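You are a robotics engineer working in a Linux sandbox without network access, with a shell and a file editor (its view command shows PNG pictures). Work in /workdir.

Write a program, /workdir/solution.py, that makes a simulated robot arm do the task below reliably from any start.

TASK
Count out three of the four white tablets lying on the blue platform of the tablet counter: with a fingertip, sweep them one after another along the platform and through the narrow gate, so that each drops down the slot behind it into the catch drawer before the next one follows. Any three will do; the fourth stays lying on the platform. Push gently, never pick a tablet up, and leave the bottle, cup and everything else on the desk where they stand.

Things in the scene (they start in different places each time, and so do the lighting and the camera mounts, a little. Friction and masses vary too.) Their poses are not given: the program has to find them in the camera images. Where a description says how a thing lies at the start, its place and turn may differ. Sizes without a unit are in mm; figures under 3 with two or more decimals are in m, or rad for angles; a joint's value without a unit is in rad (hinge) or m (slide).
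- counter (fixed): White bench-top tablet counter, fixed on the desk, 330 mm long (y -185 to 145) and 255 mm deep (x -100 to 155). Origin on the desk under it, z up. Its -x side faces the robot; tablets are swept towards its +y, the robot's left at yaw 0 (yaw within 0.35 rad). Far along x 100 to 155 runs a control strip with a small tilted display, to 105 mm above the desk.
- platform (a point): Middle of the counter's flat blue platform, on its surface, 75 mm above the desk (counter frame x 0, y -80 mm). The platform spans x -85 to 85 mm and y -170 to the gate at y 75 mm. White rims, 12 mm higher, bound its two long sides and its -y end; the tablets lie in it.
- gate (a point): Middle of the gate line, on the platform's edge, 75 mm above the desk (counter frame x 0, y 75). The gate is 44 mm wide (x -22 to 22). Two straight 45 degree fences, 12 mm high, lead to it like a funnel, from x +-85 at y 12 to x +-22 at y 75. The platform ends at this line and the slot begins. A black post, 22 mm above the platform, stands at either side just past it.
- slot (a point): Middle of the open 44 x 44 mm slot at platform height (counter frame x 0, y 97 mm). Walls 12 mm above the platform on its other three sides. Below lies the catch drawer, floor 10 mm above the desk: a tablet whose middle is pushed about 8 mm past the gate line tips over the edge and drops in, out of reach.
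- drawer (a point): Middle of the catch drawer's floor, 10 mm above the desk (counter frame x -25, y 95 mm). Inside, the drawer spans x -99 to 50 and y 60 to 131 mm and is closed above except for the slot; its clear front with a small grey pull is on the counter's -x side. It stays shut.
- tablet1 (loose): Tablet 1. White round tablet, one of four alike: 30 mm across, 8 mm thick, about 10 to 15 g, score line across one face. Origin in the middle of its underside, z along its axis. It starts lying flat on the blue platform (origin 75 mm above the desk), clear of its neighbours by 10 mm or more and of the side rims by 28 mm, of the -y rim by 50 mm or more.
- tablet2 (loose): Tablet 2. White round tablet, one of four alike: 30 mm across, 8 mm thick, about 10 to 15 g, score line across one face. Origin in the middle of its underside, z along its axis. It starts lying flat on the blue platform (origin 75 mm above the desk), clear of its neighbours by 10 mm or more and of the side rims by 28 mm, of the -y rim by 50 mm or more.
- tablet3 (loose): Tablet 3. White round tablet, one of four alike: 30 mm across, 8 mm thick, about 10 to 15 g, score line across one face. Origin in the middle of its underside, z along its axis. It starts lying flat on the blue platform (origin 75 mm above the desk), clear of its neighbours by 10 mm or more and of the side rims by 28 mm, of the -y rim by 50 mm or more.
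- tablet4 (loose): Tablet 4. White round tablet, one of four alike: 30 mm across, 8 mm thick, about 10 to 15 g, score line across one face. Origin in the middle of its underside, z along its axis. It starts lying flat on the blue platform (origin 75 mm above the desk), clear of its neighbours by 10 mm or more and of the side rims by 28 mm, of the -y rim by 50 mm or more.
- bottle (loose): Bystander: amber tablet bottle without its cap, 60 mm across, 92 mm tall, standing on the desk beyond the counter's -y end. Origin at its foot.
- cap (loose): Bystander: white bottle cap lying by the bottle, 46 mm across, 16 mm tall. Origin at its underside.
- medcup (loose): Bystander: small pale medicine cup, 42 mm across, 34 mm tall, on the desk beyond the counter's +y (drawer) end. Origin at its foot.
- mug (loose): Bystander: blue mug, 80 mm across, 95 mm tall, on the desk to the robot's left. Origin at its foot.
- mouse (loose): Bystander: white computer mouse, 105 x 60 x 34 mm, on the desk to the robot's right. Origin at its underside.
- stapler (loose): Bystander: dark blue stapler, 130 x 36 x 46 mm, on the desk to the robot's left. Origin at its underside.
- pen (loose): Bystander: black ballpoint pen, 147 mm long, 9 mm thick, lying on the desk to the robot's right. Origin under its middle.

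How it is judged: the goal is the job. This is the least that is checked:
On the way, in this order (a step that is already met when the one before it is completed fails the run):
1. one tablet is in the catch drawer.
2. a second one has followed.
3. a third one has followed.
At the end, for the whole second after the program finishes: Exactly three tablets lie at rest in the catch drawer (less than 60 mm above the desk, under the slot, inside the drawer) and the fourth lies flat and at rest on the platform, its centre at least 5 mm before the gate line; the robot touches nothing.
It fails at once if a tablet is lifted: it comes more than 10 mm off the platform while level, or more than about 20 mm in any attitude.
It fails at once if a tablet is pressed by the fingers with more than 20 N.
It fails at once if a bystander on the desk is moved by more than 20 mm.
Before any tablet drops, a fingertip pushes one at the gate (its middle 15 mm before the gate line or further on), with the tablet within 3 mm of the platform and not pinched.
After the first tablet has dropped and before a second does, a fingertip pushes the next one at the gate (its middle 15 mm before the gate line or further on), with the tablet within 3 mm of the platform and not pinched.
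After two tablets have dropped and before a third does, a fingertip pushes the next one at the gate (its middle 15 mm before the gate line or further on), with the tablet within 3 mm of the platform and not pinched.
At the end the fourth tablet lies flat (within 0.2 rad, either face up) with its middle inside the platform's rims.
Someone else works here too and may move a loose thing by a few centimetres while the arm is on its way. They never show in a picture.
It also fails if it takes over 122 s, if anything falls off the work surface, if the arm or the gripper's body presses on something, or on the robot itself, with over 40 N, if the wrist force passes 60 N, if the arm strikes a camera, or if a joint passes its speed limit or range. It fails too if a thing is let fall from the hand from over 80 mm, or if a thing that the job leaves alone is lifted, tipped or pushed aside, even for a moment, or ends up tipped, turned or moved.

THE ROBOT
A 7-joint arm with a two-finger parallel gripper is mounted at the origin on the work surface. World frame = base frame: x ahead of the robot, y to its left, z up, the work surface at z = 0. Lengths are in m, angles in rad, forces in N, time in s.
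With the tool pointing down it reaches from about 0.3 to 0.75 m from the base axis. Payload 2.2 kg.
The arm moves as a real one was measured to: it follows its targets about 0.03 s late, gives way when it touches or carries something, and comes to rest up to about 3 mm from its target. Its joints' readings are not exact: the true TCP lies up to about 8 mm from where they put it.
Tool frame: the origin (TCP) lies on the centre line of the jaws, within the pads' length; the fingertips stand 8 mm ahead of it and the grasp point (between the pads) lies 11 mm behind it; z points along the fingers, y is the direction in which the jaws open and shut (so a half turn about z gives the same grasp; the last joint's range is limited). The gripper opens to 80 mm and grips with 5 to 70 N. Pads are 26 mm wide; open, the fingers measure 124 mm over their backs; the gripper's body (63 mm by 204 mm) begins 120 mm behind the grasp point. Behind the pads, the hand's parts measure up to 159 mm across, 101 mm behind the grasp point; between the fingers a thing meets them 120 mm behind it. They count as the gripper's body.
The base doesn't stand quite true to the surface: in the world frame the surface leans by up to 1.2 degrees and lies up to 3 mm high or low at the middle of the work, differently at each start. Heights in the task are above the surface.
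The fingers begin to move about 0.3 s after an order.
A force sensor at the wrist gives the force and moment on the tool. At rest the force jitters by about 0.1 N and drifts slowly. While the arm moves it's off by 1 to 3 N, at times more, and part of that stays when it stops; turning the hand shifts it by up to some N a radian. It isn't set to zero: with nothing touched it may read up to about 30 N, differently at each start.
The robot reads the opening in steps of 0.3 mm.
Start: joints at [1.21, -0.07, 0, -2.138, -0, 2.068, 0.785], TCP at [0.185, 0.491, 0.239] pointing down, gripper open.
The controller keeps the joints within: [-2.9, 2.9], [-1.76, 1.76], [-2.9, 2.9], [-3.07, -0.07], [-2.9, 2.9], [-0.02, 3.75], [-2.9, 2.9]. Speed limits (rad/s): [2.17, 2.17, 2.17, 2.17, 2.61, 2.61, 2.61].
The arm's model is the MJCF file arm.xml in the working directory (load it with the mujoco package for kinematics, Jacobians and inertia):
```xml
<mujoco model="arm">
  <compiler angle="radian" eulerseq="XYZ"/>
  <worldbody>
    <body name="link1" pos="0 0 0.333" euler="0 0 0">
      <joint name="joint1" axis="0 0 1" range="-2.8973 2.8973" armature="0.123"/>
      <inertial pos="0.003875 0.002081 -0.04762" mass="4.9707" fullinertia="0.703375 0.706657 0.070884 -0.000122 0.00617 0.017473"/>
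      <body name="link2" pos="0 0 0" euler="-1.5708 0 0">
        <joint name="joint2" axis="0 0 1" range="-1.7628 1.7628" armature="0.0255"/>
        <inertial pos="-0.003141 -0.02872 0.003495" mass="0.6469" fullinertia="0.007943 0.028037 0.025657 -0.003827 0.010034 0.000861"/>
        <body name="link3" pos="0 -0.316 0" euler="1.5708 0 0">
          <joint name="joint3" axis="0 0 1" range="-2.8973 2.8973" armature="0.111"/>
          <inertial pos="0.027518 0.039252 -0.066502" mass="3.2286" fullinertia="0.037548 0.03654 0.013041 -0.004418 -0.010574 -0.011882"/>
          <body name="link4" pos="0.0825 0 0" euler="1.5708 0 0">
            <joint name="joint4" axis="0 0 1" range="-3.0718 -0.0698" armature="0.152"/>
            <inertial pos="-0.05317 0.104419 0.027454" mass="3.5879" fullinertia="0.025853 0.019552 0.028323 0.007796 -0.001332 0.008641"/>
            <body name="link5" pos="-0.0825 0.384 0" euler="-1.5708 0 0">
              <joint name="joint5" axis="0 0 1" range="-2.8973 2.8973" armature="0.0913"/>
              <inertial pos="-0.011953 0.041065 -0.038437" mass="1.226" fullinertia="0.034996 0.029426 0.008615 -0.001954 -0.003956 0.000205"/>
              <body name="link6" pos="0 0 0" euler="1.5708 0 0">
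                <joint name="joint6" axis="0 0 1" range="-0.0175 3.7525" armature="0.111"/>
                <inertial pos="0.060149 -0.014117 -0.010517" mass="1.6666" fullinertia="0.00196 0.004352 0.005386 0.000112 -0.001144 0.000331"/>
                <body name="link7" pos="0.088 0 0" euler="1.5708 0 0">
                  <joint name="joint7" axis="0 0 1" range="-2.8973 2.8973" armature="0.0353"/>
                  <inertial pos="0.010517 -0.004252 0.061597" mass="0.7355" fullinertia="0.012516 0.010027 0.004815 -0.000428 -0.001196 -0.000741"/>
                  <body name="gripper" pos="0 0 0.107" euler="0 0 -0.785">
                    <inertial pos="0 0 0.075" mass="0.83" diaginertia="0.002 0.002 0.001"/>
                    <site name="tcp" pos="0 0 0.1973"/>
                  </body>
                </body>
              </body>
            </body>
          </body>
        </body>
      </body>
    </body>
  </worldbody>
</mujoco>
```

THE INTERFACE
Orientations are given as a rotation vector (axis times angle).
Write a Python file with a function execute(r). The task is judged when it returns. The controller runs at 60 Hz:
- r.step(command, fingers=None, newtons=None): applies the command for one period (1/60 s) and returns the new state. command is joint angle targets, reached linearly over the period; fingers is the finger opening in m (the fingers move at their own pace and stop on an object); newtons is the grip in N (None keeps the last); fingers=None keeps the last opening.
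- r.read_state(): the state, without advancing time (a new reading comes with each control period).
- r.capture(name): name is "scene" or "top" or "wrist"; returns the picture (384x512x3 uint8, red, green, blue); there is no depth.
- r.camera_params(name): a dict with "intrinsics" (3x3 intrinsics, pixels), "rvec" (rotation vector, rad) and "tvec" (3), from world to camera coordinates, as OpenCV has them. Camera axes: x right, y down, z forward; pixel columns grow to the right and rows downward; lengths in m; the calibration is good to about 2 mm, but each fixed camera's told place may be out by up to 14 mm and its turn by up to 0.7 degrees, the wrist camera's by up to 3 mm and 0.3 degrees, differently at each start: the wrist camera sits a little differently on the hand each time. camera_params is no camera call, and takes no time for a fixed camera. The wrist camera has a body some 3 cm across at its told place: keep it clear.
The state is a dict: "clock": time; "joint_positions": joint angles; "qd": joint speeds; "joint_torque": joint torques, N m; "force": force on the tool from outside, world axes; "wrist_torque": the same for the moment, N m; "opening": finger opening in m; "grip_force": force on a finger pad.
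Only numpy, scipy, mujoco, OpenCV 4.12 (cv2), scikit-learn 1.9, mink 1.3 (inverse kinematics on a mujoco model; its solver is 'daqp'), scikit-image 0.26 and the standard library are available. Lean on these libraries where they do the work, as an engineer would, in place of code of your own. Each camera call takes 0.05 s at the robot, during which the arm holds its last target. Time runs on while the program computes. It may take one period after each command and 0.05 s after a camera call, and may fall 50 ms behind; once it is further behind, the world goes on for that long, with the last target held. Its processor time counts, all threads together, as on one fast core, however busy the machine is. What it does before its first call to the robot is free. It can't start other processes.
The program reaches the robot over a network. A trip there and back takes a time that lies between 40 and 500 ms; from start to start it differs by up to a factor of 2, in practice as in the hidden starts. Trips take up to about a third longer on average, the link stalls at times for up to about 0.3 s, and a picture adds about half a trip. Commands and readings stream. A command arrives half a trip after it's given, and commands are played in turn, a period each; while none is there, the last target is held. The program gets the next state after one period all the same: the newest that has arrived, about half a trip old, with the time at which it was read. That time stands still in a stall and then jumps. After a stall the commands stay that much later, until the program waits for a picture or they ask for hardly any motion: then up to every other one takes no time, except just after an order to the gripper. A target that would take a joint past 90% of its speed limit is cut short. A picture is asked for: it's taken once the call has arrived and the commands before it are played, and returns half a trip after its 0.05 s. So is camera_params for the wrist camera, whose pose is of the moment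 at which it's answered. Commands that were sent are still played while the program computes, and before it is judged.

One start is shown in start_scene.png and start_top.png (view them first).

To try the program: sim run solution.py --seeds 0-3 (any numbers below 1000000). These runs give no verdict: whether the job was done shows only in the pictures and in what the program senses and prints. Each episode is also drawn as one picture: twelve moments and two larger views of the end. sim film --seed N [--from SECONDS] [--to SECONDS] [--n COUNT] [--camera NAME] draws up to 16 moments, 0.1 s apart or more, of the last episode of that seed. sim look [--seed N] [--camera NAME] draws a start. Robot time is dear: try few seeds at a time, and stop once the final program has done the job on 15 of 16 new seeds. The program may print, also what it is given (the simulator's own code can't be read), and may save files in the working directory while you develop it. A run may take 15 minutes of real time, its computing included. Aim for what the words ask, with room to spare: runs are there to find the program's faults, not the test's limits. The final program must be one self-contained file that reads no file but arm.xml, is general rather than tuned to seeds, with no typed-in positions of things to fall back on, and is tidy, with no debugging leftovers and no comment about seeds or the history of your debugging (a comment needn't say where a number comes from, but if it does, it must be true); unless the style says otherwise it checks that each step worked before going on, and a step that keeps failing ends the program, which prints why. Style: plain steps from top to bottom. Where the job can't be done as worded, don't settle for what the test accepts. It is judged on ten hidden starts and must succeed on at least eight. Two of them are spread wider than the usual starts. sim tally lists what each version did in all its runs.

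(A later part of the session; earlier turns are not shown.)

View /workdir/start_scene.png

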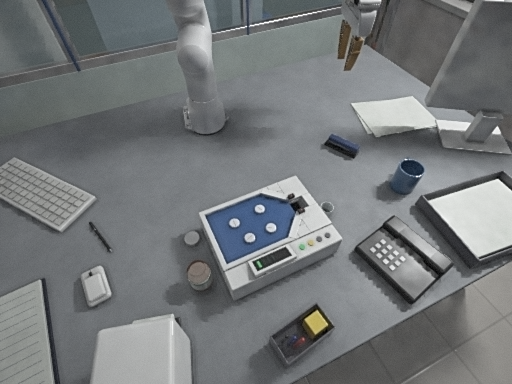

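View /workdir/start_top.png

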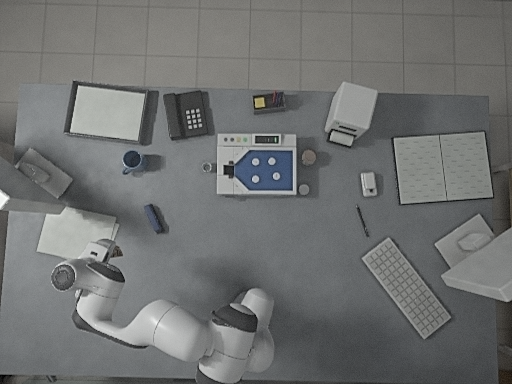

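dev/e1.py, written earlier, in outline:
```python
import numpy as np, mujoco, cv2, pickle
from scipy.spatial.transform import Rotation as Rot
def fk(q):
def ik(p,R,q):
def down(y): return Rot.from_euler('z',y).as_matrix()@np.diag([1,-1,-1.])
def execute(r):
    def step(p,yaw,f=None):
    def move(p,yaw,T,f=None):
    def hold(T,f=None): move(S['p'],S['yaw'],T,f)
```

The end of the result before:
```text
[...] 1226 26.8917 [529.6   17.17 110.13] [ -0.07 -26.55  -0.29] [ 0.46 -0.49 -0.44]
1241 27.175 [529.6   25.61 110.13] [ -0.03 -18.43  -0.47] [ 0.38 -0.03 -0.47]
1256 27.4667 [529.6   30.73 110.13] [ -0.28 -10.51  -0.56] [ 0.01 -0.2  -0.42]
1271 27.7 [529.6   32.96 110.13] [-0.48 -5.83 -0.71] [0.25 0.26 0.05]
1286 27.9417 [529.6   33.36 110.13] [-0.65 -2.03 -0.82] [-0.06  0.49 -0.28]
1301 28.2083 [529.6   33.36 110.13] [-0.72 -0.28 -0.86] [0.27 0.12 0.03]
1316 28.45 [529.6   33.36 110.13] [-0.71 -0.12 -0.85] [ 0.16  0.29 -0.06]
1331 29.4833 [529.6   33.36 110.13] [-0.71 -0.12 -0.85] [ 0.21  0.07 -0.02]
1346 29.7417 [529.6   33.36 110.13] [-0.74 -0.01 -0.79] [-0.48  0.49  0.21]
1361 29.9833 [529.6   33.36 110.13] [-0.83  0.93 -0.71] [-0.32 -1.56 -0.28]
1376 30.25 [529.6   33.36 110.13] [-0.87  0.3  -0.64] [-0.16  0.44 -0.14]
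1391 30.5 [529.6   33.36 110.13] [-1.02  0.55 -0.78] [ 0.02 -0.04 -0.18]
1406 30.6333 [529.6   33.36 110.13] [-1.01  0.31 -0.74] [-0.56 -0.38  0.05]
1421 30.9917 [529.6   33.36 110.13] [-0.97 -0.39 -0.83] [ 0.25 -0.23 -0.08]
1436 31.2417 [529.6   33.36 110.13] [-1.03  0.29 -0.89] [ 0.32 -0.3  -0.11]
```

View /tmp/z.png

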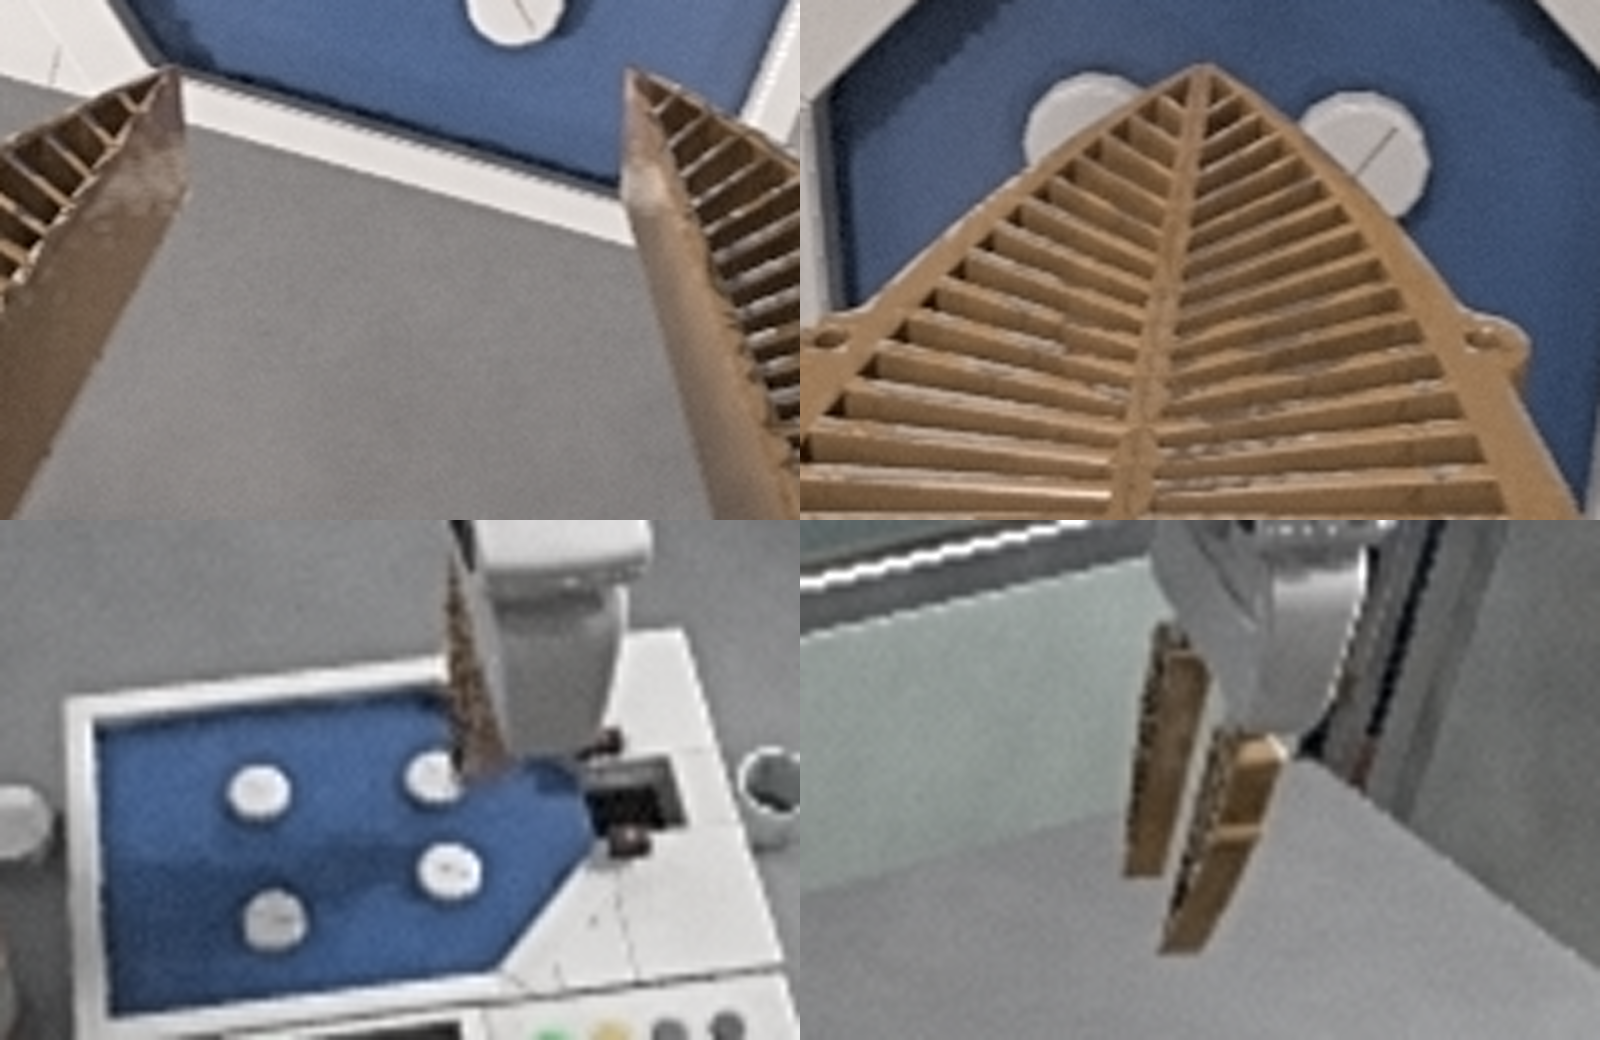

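```bash
cd /workdir; cat > dev/a2.py <<'E'
import sys;sys.path.insert(0,'dev')
from e1 import *
np.set_printoptions(precision=1,suppress=True,linewidth=150)
log,pics=pickle.load(open('dev/e1.pkl','rb'))
im,cp,s,n=pics['w8'];K=cp['intrinsics']
Rc=cv2.Rodrigues(np.array(cp['rvec']))[0]; o=-Rc.T@np.array(cp['tvec']);p,R=fk(s['joint_positions'])
ot=R.T@(o-p);Rt=R.T@Rc.T
for P in ([.013,0,.008],[-.013,0,.008],[.013,.04,.008],[.013,-.04,.008],[-.013,.04,.008]):
    u=K@Rt.T@(np.array(P)-ot);print(P,u[:2]/u[2])
f=im.astype(int);M=(f[...,0]-f[...,2]>25)
for y in list(range(214,240,2))+list(range(240,330,10)):
    xs=np.nonzero(M[y,80:400])[0]+80
    if len(xs):
        out=[]
        for x in (xs[0]-.5,xs[-1]+.5):
            v=Rt@np.linalg.solve(K,[x,y,1]);out.append((ot+v*(.013-ot[0])/v[0])*1e3)
        print(y,xs[0],xs[-1],*out)
E
python dev/a2.py; for s in 3 4 5 6 7 8 9 10 11 12 13 14; do sim look --seed $s --camera top; done >/dev/null; python -c "
import cv2,numpy as np
ims=[cv2.resize(cv2.imread(f'pics/look_{i}.png')[100:240,170:350],None,fx=2.2,fy=2.2,interpolation=cv2.INTER_CUBIC) for i in range(4,16)]
cv2.imwrite('/tmp/z.png',np.vstack([np.hstack(ims[i:i+4]) for i in (0,4,8)]))"
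```

View /tmp/z.png

```text
[0.013, 0, 0.008] [238.1 214.2]
[-0.013, 0, 0.008] [238.8 247.1]
[0.013, 0.04, 0.008] [293.8 214.2]
[0.013, -0.04, 0.008] [182.5 214.3]
[-0.013, 0.04, 0.008] [292.6 247. ]
218 238 243 [13.   0.   0.6] [13.   4.2  0.6]
220 234 247 [13.  -2.4 -3.1] [13.   7.1 -3.2]
222 229 251 [13.  -5.5 -6.7] [13.   9.9 -6.8]
224 223 253 [ 13.   -9.1 -10.2] [ 13.   11.2 -10.2]
226 220 255 [ 13.  -10.6 -13.5] [ 13.   12.6 -13.6]
228 217 258 [ 13.  -12.1 -16.7] [ 13.   14.5 -16.8]
230 214 261 [ 13.  -13.5 -19.8] [ 13.   16.3 -19.9]
232 209 265 [ 13.  -16.1 -22.8] [ 13.   18.7 -22.9]
234 207 267 [ 13.  -16.8 -25.7] [ 13.   19.8 -25.8]
236 204 269 [ 13.  -18.1 -28.5] [ 13.   20.9 -28.6]
238 201 271 [ 13.  -19.3 -31.2] [ 13.   21.9 -31.4]
240 199 274 [ 13.  -19.9 -33.9] [ 13.   23.5 -34. ]
250 187 285 [ 13.  -23.8 -45.8] [ 13.   28.6 -46. ]
260 175 291 [ 13.  -27.2 -56.2] [ 13.   30.5 -56.3]
270 164 299 [ 13.  -29.7 -65.2] [ 13.   33.1 -65.3]
280 142 313 [ 13.  -36.6 -73.1] [ 13.   38.  -73.3]
290 135 320 [ 13.  -36.6 -80.1] [ 13.   39.4 -80.3]
300 133 319 [ 13.  -34.7 -86.4] [ 13.   37.6 -86.5]
310 124 323 [ 13.  -35.5 -92. ] [ 13.   37.9 -92.2]
320 115 329 [ 13.  -36.3 -97.1] [ 13.   38.8 -97.2]
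```

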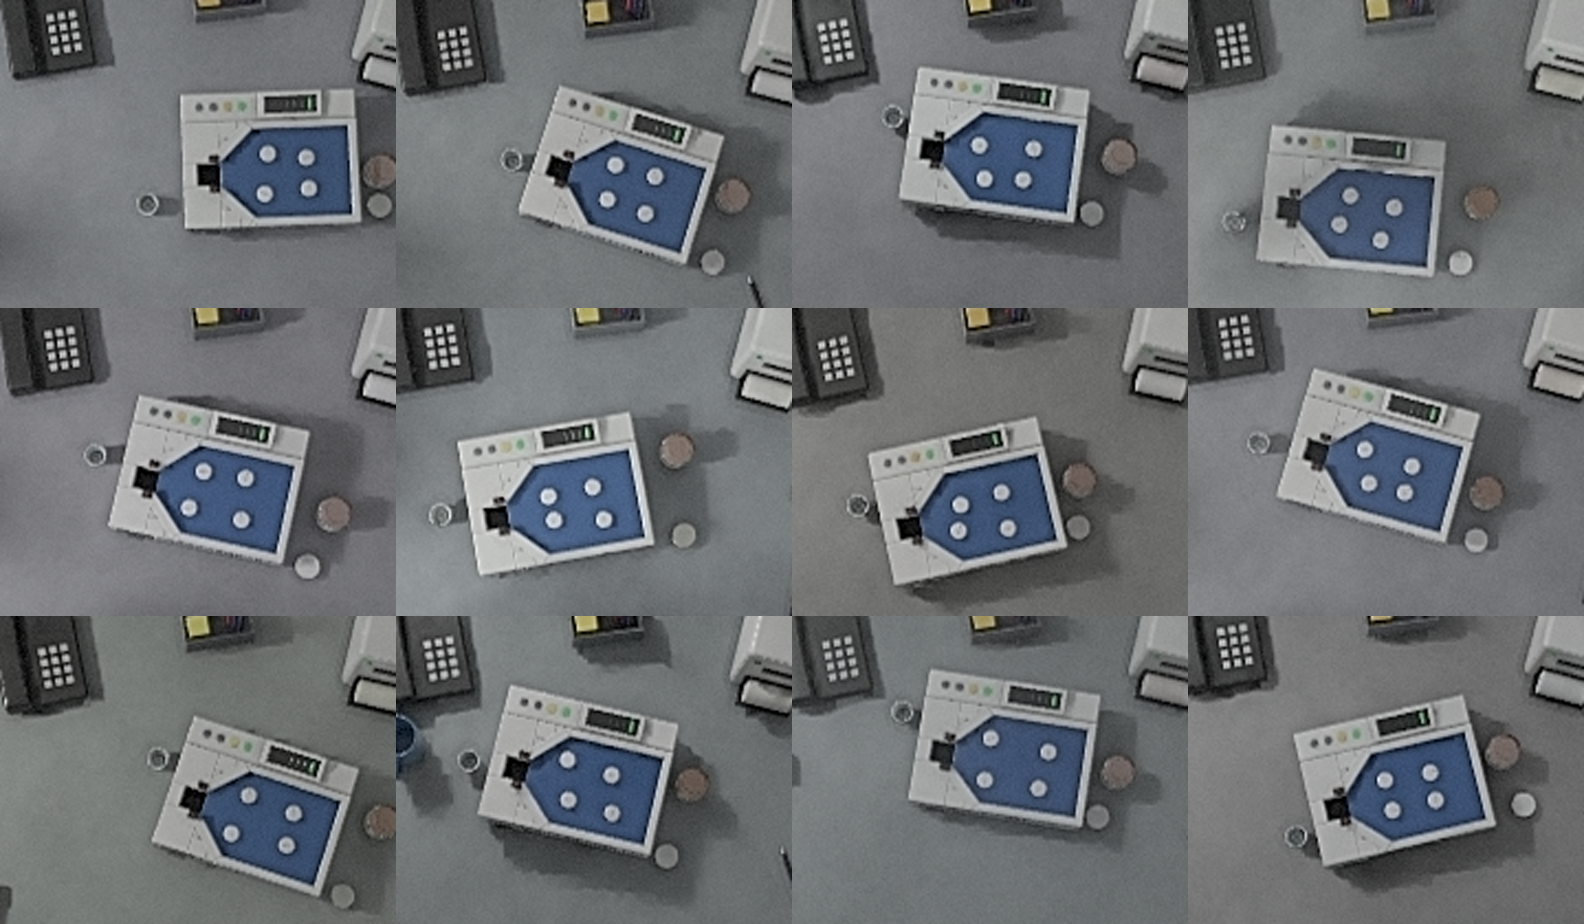

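```bash
cd /workdir; cat > solution.py <<'E'
"""Count three of four tablets through the gate of the tablet counter.

The shut fingers form a chisel, and the flat back of one fingertip does the pushing.
The program finds the counter, feels for the platform's height, and then repeats
"look, plan, make one straight stroke" until one tablet is left.

Units are m, rad, N and s. Points on the platform are (x, y) in the counter's frame.
"""
from collections import namedtuple

import cv2
import mink
import mujoco
import numpy as np
from scipy import ndimage
from scipy.optimize import least_squares
from scipy.spatial.transform import Rotation
from skimage import measure

DT = 1 / 60
UP = np.array([0.0, 0.0, 1.0])
LAST_STROKE_TIME = 108.0

# The counter. Its frame is taken with the origin raised to the platform's surface.
PLATFORM_HEIGHT = 0.075
GATE_Y = 0.075
GATE_HALF_WIDTH = 0.022
OUTLINE = np.array([(-0.085, -0.170), (0.085, -0.170), (0.085, 0.012),
                    (GATE_HALF_WIDTH, GATE_Y), (-GATE_HALF_WIDTH, GATE_Y), (-0.085, 0.012)])
PLATFORM_AREA = cv2.contourArea(OUTLINE.astype(np.float32))
WALLS = [0, 1, 2, 4, 5]         # the outline's edges other than the gate line
RADIUS = 0.015                  # of a tablet
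THICKNESS = 0.008

# The fingers.
TIP_AHEAD = 0.008               # of the TCP
TIP_HALF_WIDTH = 0.013
TIP_HALF_DEPTH = 0.005          # of the shut pair, level with a tablet's top while pushing
TIP_HALF_DEPTH_AT_RIM = 0.008

# A stroke. Heights are those of the fingertips above the platform.
HOVER_HEIGHT = 0.016
TRIAL_HEIGHT = 0.0055           # low enough to feel a tablet underneath, too high to crush it
PUSH_HEIGHT = 0.003
LANDING_GAP = 0.005             # between finger and tablet
DROP_Y = GATE_Y + 0.016         # a tablet is pushed this far to drop it
TOUCH_FORCE = 3.5
BLOCKED_FORCE = 7.0

# Wrist camera positions for viewing the whole platform, in the counter's frame.
FIRST_VIEW = np.array([0.005, -0.040, 0.360])
VIEW = np.array([0.005, -0.035, 0.305])

Camera = namedtuple("Camera", "intrinsics rotation position")
Stroke = namedtuple("Stroke", "start end drops")


class Failure(Exception):
    """A step keeps failing."""


class Frame(namedtuple("Frame", "rotation origin")):
    def to_world(self, point):
        return self.origin + self.rotation @ point

    def to_local(self, point):
        return self.rotation.T @ (point - self.origin)

    @property
    def yaw(self):
        return np.arctan2(self.rotation[1, 0], self.rotation[0, 0])


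def pointing_down(yaw):
    return Rotation.from_euler("z", yaw).as_matrix() @ np.diag([1.0, -1.0, -1.0])


def read_camera(r, name):
    params = r.camera_params(name)
    rotation = Rotation.from_rotvec(np.array(params["rvec"])).as_matrix().T
    return Camera(np.array(params["intrinsics"]), rotation, -rotation @ np.array(params["tvec"]))


def camera_in(frame, camera):
    return Camera(camera.intrinsics, frame.rotation.T @ camera.rotation, frame.to_local(camera.position))


def camera_on(frame, camera):
    return Camera(camera.intrinsics, frame.rotation @ camera.rotation, frame.to_world(camera.position))


# ---------------------------------------------------------------- the arm

class Arm:
    """Moves the fingertips along straight lines, with the tool pointing down."""

    def __init__(self, r):
        self.r = r
        model = mujoco.MjModel.from_xml_path("arm.xml")
        self.target = mink.Configuration(model)
        self.measured = mink.Configuration(model)
        self.tool_task = mink.FrameTask("tcp", "site", position_cost=1.0, orientation_cost=0.5)
        self.posture_task = mink.PostureTask(model, cost=[0, 0, 0.01, 0, 0, 0, 0])
        self.state = r.read_state()
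        self.target.update(np.array(self.state["joint_positions"]))
        self.posture_task.set_target_from_configuration(self.target)
        self.tip = self.measured_tip()
        self.yaw = self.tool().yaw
        self.camera = camera_in(self.tool(), read_camera(r, "wrist"))

    def tool(self):
        self.measured.update(np.array(self.state["joint_positions"]))
        pose = self.measured.get_transform_frame_to_world("tcp", "site")
        return Frame(pose.rotation().as_matrix(), pose.translation())

    def measured_tip(self):
        return self.tool().to_world(TIP_AHEAD * UP)

    def step(self, tip, yaw):
        self.tip, self.yaw = tip, yaw
        self.tool_task.set_target(mink.SE3.from_rotation_and_translation(
            mink.SO3.from_matrix(pointing_down(yaw)), tip + TIP_AHEAD * UP))
        velocity = mink.solve_ik(self.target, [self.tool_task, self.posture_task], DT, "daqp", damping=1e-8)
        self.target.integrate_inplace(velocity, DT)
        self.state = self.r.step(self.target.q, fingers=0.0, newtons=10.0)

    def move(self, tip, yaw=None):
        """A minimum-jerk move through free space."""
        start, start_yaw = self.tip, self.yaw
        turn = 0.0 if yaw is None else yaw - start_yaw
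        distance = np.linalg.norm(tip - start)
        duration = max(0.2 + 2.8 * np.sqrt(distance), 4.5 * distance, 1.2 * abs(turn))
        for u in np.linspace(0, 1, int(duration / DT) + 1)[1:]:
            share = u ** 3 * (10 - 15 * u + 6 * u * u)
            self.step(start + share * (tip - start), start_yaw + share * turn)

    def hold(self, seconds):
        """Stays put, and returns the mean force read meanwhile."""
        forces = []
        for _ in range(round(seconds / DT)):
            self.step(self.tip, self.yaw)
            forces.append(self.state["force"])
        return np.mean(forces, axis=0)

    def settle(self):
        """Waits until the readings are those of the arm at rest, and returns the force."""
        self.hold(0.15)
        self.r.camera_params("wrist")   # answered only once all commands have been played
        return self.hold(0.1)

    def feel_towards(self, tip, speed, max_lead, rest_force, force_limit):
        """Moves from rest towards tip. Stops early and returns True on meeting force_limit.

        The readings come late, so the target only creeps once it is max_lead ahead of the
        last reading. That bounds the contact force whatever the network's delay.
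        """
        acceleration, creep = 0.12, 0.0015
        start, measured_start = self.tip, self.measured_tip()
        length = np.linalg.norm(tip - start)
        direction = (tip - start) / length
        travelled = pace = 0.0
        force = np.array(rest_force)
        while travelled < length:
            lead = travelled - (self.measured_tip() - measured_start) @ direction
            pace = max(creep, min(speed, pace + acceleration * DT, (max_lead - lead) / 0.15,
                                  np.sqrt(2 * acceleration * (length - travelled))))
            travelled = min(length, travelled + pace * DT)
            self.step(start + travelled * direction, self.yaw)
            force += 0.4 * (np.array(self.state["force"]) - force)
            if np.linalg.norm(force - rest_force) > force_limit:
                return True
        return False

    def take_picture(self):
        """The wrist camera's picture with the arm at rest."""
        self.hold(0.25)
        image = self.r.capture("wrist")
        self.hold(DT)
        return image

    def camera_now(self):
        return camera_on(self.tool(), self.camera)


# ---------------------------------------------------------------- seeing

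def edge_distances(points):
    """How far points lie inside each edge of the platform's outline (last axis: edges)."""
    edges = np.roll(OUTLINE, -1, axis=0) - OUTLINE
    normals = edges[:, ::-1] * (-1, 1) / np.linalg.norm(edges, axis=1, keepdims=True)
    return points @ normals.T - np.sum(OUTLINE * normals, axis=1)


def project(camera, points):
    pixels = (points - camera.position) @ camera.rotation @ camera.intrinsics.T
    return pixels[..., :2] / pixels[..., 2:]


def back_project(camera, pixels, height):
    """Where the pixels' rays meet the plane z = height."""
    rays = np.c_[pixels, np.ones(len(pixels))] @ np.linalg.inv(camera.intrinsics).T @ camera.rotation.T
    return camera.position[:2] + rays[:, :2] * (height - camera.position[2]) / rays[:, 2:]


def blueness(image):
    """Blue against red: about 0.4 on the platform, 0 on white and negative on the fingers."""
    smooth = cv2.GaussianBlur(image.astype(np.float32), (0, 0), 0.8)
    red, blue = smooth[..., 0], smooth[..., 2]
    return (blue - red) / (blue + red + 10)


def platform_border(image, camera):
    """Pixels along the outer border of the blue patch that has the platform's size, or None."""
    best, best_error = None, 0.35
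    for contour in measure.find_contours(blueness(image), 0.15):
        if len(contour) < 60:
            continue
        pixels = contour[:, ::-1]
        points = back_project(camera, pixels, PLATFORM_HEIGHT).astype(np.float32)
        error = abs(cv2.contourArea(points) / PLATFORM_AREA - 1)
        if error < best_error:
            best, best_error = pixels, error
    return best


def find_counter(image, camera, tolerance):
    """Fits the platform's outline to a picture. Returns the counter's frame, or None."""
    pixels = platform_border(image, camera)
    if pixels is None:
        return None
    moments = cv2.moments(back_project(camera, pixels, PLATFORM_HEIGHT).astype(np.float32) * 1000)
    centre = np.array([moments["m10"], moments["m01"]]) / moments["m00"] / 1000
    yaw = 0.5 * np.arctan2(-2 * moments["mu11"], moments["mu02"] - moments["mu20"])
    centroid_y = -0.057
    origin = centre - centroid_y * np.array([-np.sin(yaw), np.cos(yaw)])

    def frame(pose):
        return Frame(Rotation.from_euler("zyx", pose[3:]).as_matrix(), pose[:3])

    def misfit(pose):
        return edge_distances(back_project(camera_in(frame(pose), camera), pixels, 0.0)).min(axis=1)

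    def residuals(pose):
        level = np.r_[(pose[2] - PLATFORM_HEIGHT) / 0.02, pose[4:] / 0.02]
        return np.r_[misfit(pose) / tolerance, level]

    pose = least_squares(residuals, np.r_[origin, PLATFORM_HEIGHT, yaw, 0, 0],
                         loss="cauchy", f_scale=0.5, x_scale=[1, 1, 1, 10, 10, 10], max_nfev=30).x
    return frame(pose) if np.mean(np.abs(misfit(pose)) < tolerance) > 0.6 else None


def find_tablets(image, camera):
    """Centres of the tablets on the platform. The camera is given in the counter's frame."""
    cell = 0.001
    xs, ys = np.arange(-0.090, 0.090, cell), np.arange(-0.175, 0.095, cell)
    grid = np.stack(np.meshgrid(xs, ys), axis=-1)
    pixels = project(camera, np.dstack([grid, np.full(grid.shape[:2], THICKNESS / 2)])).astype(np.float32)
    plan_view = cv2.remap(image, pixels[..., 0], pixels[..., 1], cv2.INTER_LINEAR)
    tint = blueness(plan_view)
    inside = edge_distances(grid).min(axis=-1) > 0.003
    white = inside & (np.abs(tint) < 0.09)
    blue = inside & (tint >= 0.09)

    span = np.arange(-20, 21) * cell
    disc = np.clip((RADIUS - np.hypot(*np.meshgrid(span, span))) / cell + 0.5, 0, 1).astype(np.float32)
    tablets = []
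    while True:
        evidence = white.astype(np.float32) - blue
        score = cv2.filter2D(evidence, -1, disc, borderType=cv2.BORDER_CONSTANT)
        score = ndimage.gaussian_filter(score, 1.0)
        peak = np.unravel_index(np.argmax(score), score.shape)
        at_gate = grid[peak][1] > GATE_Y - 0.010    # only a part of it lies over the blue
        if score[peak] < (0.07 if at_gate else 0.4) * disc.sum():
            return np.array(tablets).reshape(-1, 2)
        near = np.linalg.norm(grid - grid[peak], axis=-1)
        weights = np.clip(score - 0.93 * score[peak], 0, None) * (near < 0.004)
        tablets.append(np.tensordot(weights, grid, 2) / weights.sum())
        white &= near > RADIUS + 0.002


def align_with_fingertips(image, camera):
    """Shifts the camera (in the tool's frame) so that the fingertips' near corner is where it is seen."""
    corner = np.array([TIP_HALF_WIDTH, 0.0, TIP_AHEAD])
    left, top = np.round(project(camera, corner)).astype(int) - (30, 15)
    patch = image[top:top + 35, left:left + 61].astype(np.float32)
    brown = (patch[..., 0] - patch[..., 2]) / (patch[..., 0] + patch[..., 2] + 10) > 0.13
    labels, count = ndimage.label(ndimage.binary_closing(brown))
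    if count == 0:
        return None
    rows, columns = np.nonzero(labels == 1 + np.argmax(np.bincount(labels.ravel())[1:]))
    apex = np.array([[left + columns[rows < rows.min() + 5].mean(), top + rows.min() - 1.5]])
    shift = corner[:2] - back_project(camera, apex, TIP_AHEAD)[0]
    if np.linalg.norm(shift) > 0.008:
        return None
    return camera._replace(position=camera.position + np.r_[shift, 0.0])


# ---------------------------------------------------------------- planning

def room_to_walls(points):
    return edge_distances(points)[..., WALLS].min(axis=-1)


def stroke_costs(starts, ends, others, drops):
    """Cost of the straight stroke from each start to each end: about 1, more if tight, inf if unsafe."""
    starts = starts[:, None]
    length = np.maximum(np.linalg.norm(ends - starts, axis=-1), 1e-9)
    ahead = (ends - starts) / length[..., None]
    aside = ahead[..., ::-1] * (-1, 1)
    behind = RADIUS + TIP_HALF_DEPTH + LANDING_GAP

    def offsets(point):
        return np.sum((point - starts) * ahead, axis=-1), np.abs(np.sum((point - starts) * aside, axis=-1))

    def passing_distance(point):
        along, across = offsets(point)
        return np.where(along > 0, np.hypot(np.maximum(along - length, 0), across), np.inf)

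    heel = starts - (behind + TIP_HALF_DEPTH_AT_RIM) * ahead
    finger_room = np.minimum(room_to_walls(heel + TIP_HALF_WIDTH * aside), room_to_walls(heel - TIP_HALF_WIDTH * aside))
    tablet_room = np.full(length.shape, np.inf)
    for other in others:
        along, across = offsets(other)
        lengthwise = np.maximum(np.maximum(along, -along - behind - TIP_HALF_DEPTH), 0)
        finger_room = np.minimum(finger_room, np.hypot(lengthwise, np.maximum(across - TIP_HALF_WIDTH, 0)) - RADIUS)
        tablet_room = np.minimum(tablet_room, passing_distance(other) - 2 * RADIUS)

    def tightness(room, ample, scale):
        return (np.maximum(ample - room, 0) / scale) ** 2

    cost = 1 + 2 * length + tightness(finger_room, 0.010, 0.005) + tightness(tablet_room, 0.010, 0.005)
    safe = (finger_room > 0.002) & (length > 0.004)
    if drops:
        gate_room = np.minimum(passing_distance((GATE_HALF_WIDTH, GATE_Y)), passing_distance((-GATE_HALF_WIDTH, GATE_Y)))
        gate_room = np.minimum(gate_room, GATE_HALF_WIDTH - np.abs(ends[:, 0])) - RADIUS - 0.025 * length
        cost += tightness(gate_room, 0.006, 0.002)
        safe &= (gate_room > 0) & (tablet_room > 0.002) & (length < 0.080) & (ahead[..., 1] > 0.9)
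    else:
        safe &= tablet_room > -0.012    # in a tight cluster a tablet may have to brush past another
    return np.where(safe, cost, np.inf)


def plan_stroke(tablets):
    """First stroke of the cheapest route of up to three strokes that drops a tablet, or None."""
    grid = np.stack(np.meshgrid(np.arange(-6, 7), np.arange(-14, 5)), axis=-1).reshape(-1, 2) * 0.010
    stops = grid[room_to_walls(grid) > RADIUS + 0.008]
    exits = np.c_[np.linspace(-0.004, 0.004, 9), np.full(9, DROP_Y)]
    best, best_cost = None, np.inf
    for i, tablet in enumerate(tablets):
        others = np.delete(tablets, i, axis=0)
        to_go = stroke_costs(stops, exits, others, True).min(axis=1)
        to_go = np.minimum(to_go, (stroke_costs(stops, stops, others, False) + to_go).min(axis=1))
        for ends, drops, later in ((exits, True, 0.0), (stops, False, to_go)):
            costs = stroke_costs(tablet[None], ends, others, drops)[0] + later
            if costs.min() < best_cost:
                best, best_cost = Stroke(tablet, ends[np.argmin(costs)], drops), costs.min()
    return best


def free_spot(wish, tablets):
    """The spot nearest to wish where the fingertips can come down well clear of everything."""
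    grid = np.stack(np.meshgrid(np.arange(-16, 17), np.arange(-32, 13)), axis=-1).reshape(-1, 2) * 0.005
    to_tablets = np.linalg.norm(grid[:, None] - tablets, axis=-1).min(axis=1) - RADIUS
    free = grid[np.minimum(room_to_walls(grid), to_tablets) > TIP_HALF_WIDTH + 0.012]
    return free[np.argmin(np.linalg.norm(free - wish, axis=1))]


# ---------------------------------------------------------------- the steps

def locate_counter(r):
    """The counter's rough frame, from a fixed camera."""
    for name in ("top", "scene", "top", "scene"):
        counter = find_counter(r.capture(name), read_camera(r, name), tolerance=0.005)
        if counter is not None:
            return counter
    raise Failure("the fixed cameras do not show the blue platform")


def go_to_view(arm, counter, view):
    camera = counter.origin + Rotation.from_euler("z", counter.yaw).apply(view)
    arm.move(camera - pointing_down(counter.yaw) @ (arm.camera.position - TIP_AHEAD * UP), counter.yaw)


def align_camera(arm):
    """Checks that the fingers are shut, and corrects the wrist camera's told place against them."""
    for _ in range(3):
        camera = align_with_fingertips(arm.take_picture(), arm.camera)
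        if camera is not None and arm.state["opening"] < 0.003:
            arm.camera = camera
            return
    raise Failure("the wrist camera does not show the fingertips shut")


def survey(arm, counter, view, counts):
    """The counter's frame and the tablets on the platform, whose number must be one of counts."""
    for attempt in range(3):
        go_to_view(arm, counter, view + attempt * np.array([0.0, 0.015, 0.020]))
        image = arm.take_picture()
        seen = find_counter(image, arm.camera_now(), tolerance=0.002)
        if seen is None:
            problem = "the wrist camera does not show the platform's outline"
            continue
        tablets = find_tablets(image, camera_in(seen, arm.camera_now()))
        if len(tablets) in counts:
            return seen, tablets
        problem = f"{len(tablets)} tablets lie on the platform, where I expect {' or '.join(map(str, counts))}"
    raise Failure(problem)


def touch_platform(arm, counter, spot):
    """Where the joints' readings put the fingertips when they touch at spot, or None."""
    surface = counter.to_world(np.r_[spot, 0.0])
    arm.move(surface + HOVER_HEIGHT * UP, counter.yaw)
    rest_force = arm.settle()
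    touched = arm.feel_towards(surface - 0.015 * UP, 0.012, 0.0045, rest_force, TOUCH_FORCE)
    contact = arm.measured_tip()
    arm.move(surface + (HOVER_HEIGHT + 0.004) * UP)
    return contact if touched else None


def measure_platform(arm, counter, tablets):
    """Plane z = a x + b y + c through three touches, and the counter's frame."""
    for _ in range(2):
        wishes = ((-0.055, -0.140), (0.055, -0.140), (0.0, 0.050))
        contacts = [touch_platform(arm, counter, free_spot(wish, tablets)) for wish in wishes]
        if all(contact is not None for contact in contacts):
            contacts = np.array(contacts)
            plane = np.linalg.solve(np.c_[contacts[:, :2], np.ones(3)], contacts[:, 2])
            if np.hypot(*plane[:2]) < np.radians(2.0):
                return plane
        counter, tablets = survey(arm, counter, VIEW, [4])
    raise Failure("the touches do not find a level platform")


def make_stroke(arm, counter, plane, stroke):
    """Sets a fingertip down behind a tablet, pushes it straight along, and lifts off."""
    def above(point, height):
        x, y, _ = counter.to_world(np.r_[point, 0.0])
        return np.array([x, y, plane @ (x, y, 1) + height])

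    ahead = (stroke.end - stroke.start) / np.linalg.norm(stroke.end - stroke.start)
    landing = stroke.start - (RADIUS + TIP_HALF_DEPTH + LANDING_GAP) * ahead
    finish = stroke.end - (RADIUS + TIP_HALF_DEPTH) * ahead

    # Either finger's back will do: take the half turn that keeps the last joint in range.
    hover = above(landing, HOVER_HEIGHT)
    lowest_yaw = np.arctan2(hover[1], hover[0]) - 1.3
    yaw = lowest_yaw + (counter.yaw + np.arctan2(-ahead[0], ahead[1]) - lowest_yaw) % np.pi
    arm.move(hover, yaw)
    rest_force = arm.settle()

    # The arm stops a little short of its targets, which is made up for on the way down.
    trim = hover - arm.measured_tip()
    arm.move(above(landing, TRIAL_HEIGHT) + trim)
    force = arm.settle()
    if force[2] - rest_force[2] > TOUCH_FORCE:
        print("something lies under the fingertips")
        arm.move(hover)
        return
    trim = arm.tip - arm.measured_tip()
    arm.move(above(landing, PUSH_HEIGHT) + trim)

    speed, max_lead = (0.025, 0.010) if stroke.drops else (0.050, 0.030)
    if arm.feel_towards(above(finish, PUSH_HEIGHT) + trim, speed, max_lead, force, BLOCKED_FORCE):
        print("the push met resistance")
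        arm.move(arm.measured_tip())
    back = -counter.rotation @ np.r_[ahead, 0.0]
    arm.move(arm.tip + 0.006 * back + 0.025 * UP)


def count_out_three(r):
    arm = Arm(r)

    # 1. Find the counter, bring the wrist camera over it and find the four tablets.
    counter = locate_counter(r)
    counter = counter._replace(origin=np.r_[counter.origin[:2], PLATFORM_HEIGHT])
    counter, tablets = survey(arm, counter, FIRST_VIEW, [4])
    align_camera(arm)

    # 2. Feel for the platform's height and lean.
    plane = measure_platform(arm, counter, tablets)

    # 3. Make one stroke at a time, and look after each, until one tablet is left.
    counter, tablets = survey(arm, counter, VIEW, [4])
    misses = 0
    while len(tablets) > 1:
        if arm.state["clock"] > LAST_STROKE_TIME:
            raise Failure(f"time is up with {len(tablets)} tablets on the platform")
        stroke = plan_stroke(tablets)
        if stroke is None:
            raise Failure("no tablet has room for a fingertip behind it and a way to the gate")
        make_stroke(arm, counter, plane, stroke)

        count = len(tablets)
        counter, tablets = survey(arm, counter, VIEW, [count, count - 1])
        if len(tablets) < count:
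            print(f"tablet {4 - len(tablets)} has dropped at {arm.state['clock']:.0f} s")
            misses = 0
        elif stroke.drops or np.linalg.norm(tablets - stroke.end, axis=1).min() > 0.012:
            print("the tablet did not go where it was pushed")
            misses += 1
            if misses == 4:
                raise Failure("four strokes have missed")

    # 4. Check the tablet that stays.
    if tablets[0][1] > GATE_Y - 0.005:
        raise Failure("the fourth tablet lies at the gate")


def execute(r):
    try:
        count_out_three(r)
        print("done: three tablets have dropped and one lies on the platform")
    except Failure as failure:
        print(f"stopped: {failure}")
E
cat > dev/t1.py <<'E'
import sys,time,pickle;sys.path.insert(0,'.');sys.path.insert(0,'dev')
from solution import *
from e1 import fk
np.set_printoptions(precision=4,suppress=True,linewidth=150)
log,pics=pickle.load(open('dev/e1.pkl','rb'))
class R:
    def __init__(s,cp): s.cp=cp
    def camera_params(s,n): return s.cp
for k in ['top','scene','w1','w2','w3']:
    im,cp,s,n=pics[k];cam=read_camera(R(cp),k);t=time.time()
    c=find_counter(im,cam,.002 if k[0]=='w' else .005)
    print(k,c and (c.origin,Rotation.from_matrix(c.rotation).as_euler('zyx')),time.time()-t)
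    if k[0]=='w':
        t=time.time();T=find_tablets(im,camera_in(c,cam));print(T[np.argsort(T[:,1])].ravel()*1e3,time.time()-t)
for k in ['w2','w3','w4','w5','w7','w8']:
    im,cp,s,n=pics[k];p,Rm=fk(s['joint_positions']);cam=camera_in(Frame(Rm,p),read_camera(R(cp),k));a=align_with_fingertips(im,cam);print(a and a.position-cam.position)
rng=np.random.default_rng(0)
for name,(xr,y0,y1) in dict(loose=(.042,-.105,.02),tight=(.03,-.08,-.02),moved=(.069,-.15,.04)).items():
  ns=[];fail=0;tm=0;bump=0
  for it in range(40):
    while True:
        T=np.c_[rng.uniform(-xr,xr,4),rng.uniform(y0,y1,4)]
        D=np.linalg.norm(T[:,None]-T,axis=-1)+np.eye(4)
        if D.min()>.04 and room_to_walls(T).min()>.015:break
    n=0
    while len(T)>1 and n<15:
        t=time.time();s=plan_stroke(T);tm=max(tm,time.time()-t)
        if s is None: fail+=1;break
        n+=1;i=np.argmin(np.linalg.norm(T-s.start,axis=1))
        if s.drops:T=np.delete(T,i,0)
        else:
            b=0
            for u in np.linspace(0,1,80):
                T[i]=p=(s.start.copy() if u==0 else st)*(1-u)+s.end*u
                if u==0: st=p.copy()
                for j in range(len(T)):
                    d=np.linalg.norm(T[j]-p)
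                    if j!=i and d<.03:T[j]=p+(T[j]-p)/d*.03;b=1
            bump+=b;T[i]+=rng.normal(0,.0015,2)
    ns.append(n)
  print(name,np.bincount(ns),'fail',fail,'bump',bump,tm)
E
python dev/t1.py
```

```text
top (array([0.5492, 0.0238, 0.0611]), array([-0.2946,  0.0626,  0.0063])) 0.07263612747192383
scene (array([0.5118, 0.0366, 0.0583]), array([-0.2813, -0.0246,  0.0039])) 0.026414155960083008
w1 (array([0.5273, 0.0157, 0.0667]), array([-0.3099,  0.0336,  0.0021])) 0.037171125411987305
[-32.8776 -89.4359  41.4846 -89.2887  25.7332  -0.1129 -29.9526   1.6803] 0.12093567848205566
w2 (array([0.5272, 0.0156, 0.0668]), array([-0.3102,  0.0128,  0.0047])) 0.037946462631225586
[-32.9763 -89.4676  41.6701 -89.0815  25.9337   0.0047 -29.963    1.9812] 0.09411501884460449
w3 (array([0.5274, 0.0135, 0.0697]), array([-0.3095, -0.0027,  0.0211])) 0.043263912200927734
[-33.8514 -88.1371  41.2131 -88.0022  25.7962   0.9275 -29.7033   2.9421] 0.09508371353149414
[ 0.0025 -0.0014  0.    ]
[ 0.0025 -0.0015  0.    ]
[ 0.0025 -0.0014  0.    ]
[ 0.0025 -0.0014  0.    ]
[ 0.0033 -0.0016  0.    ]
[ 0.0017 -0.0013  0.    ]
loose [ 0  0  0  0  0  1 20 19] fail 0 bump 0 0.2742331027984619
tight [ 0  0  0  0  0  0  1 13 24  2] fail 0 bump 0 0.27096080780029297
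moved [ 0  0  0  1  5  2  8 13  9  2] fail 6 bump 2 0.18526315689086914
```

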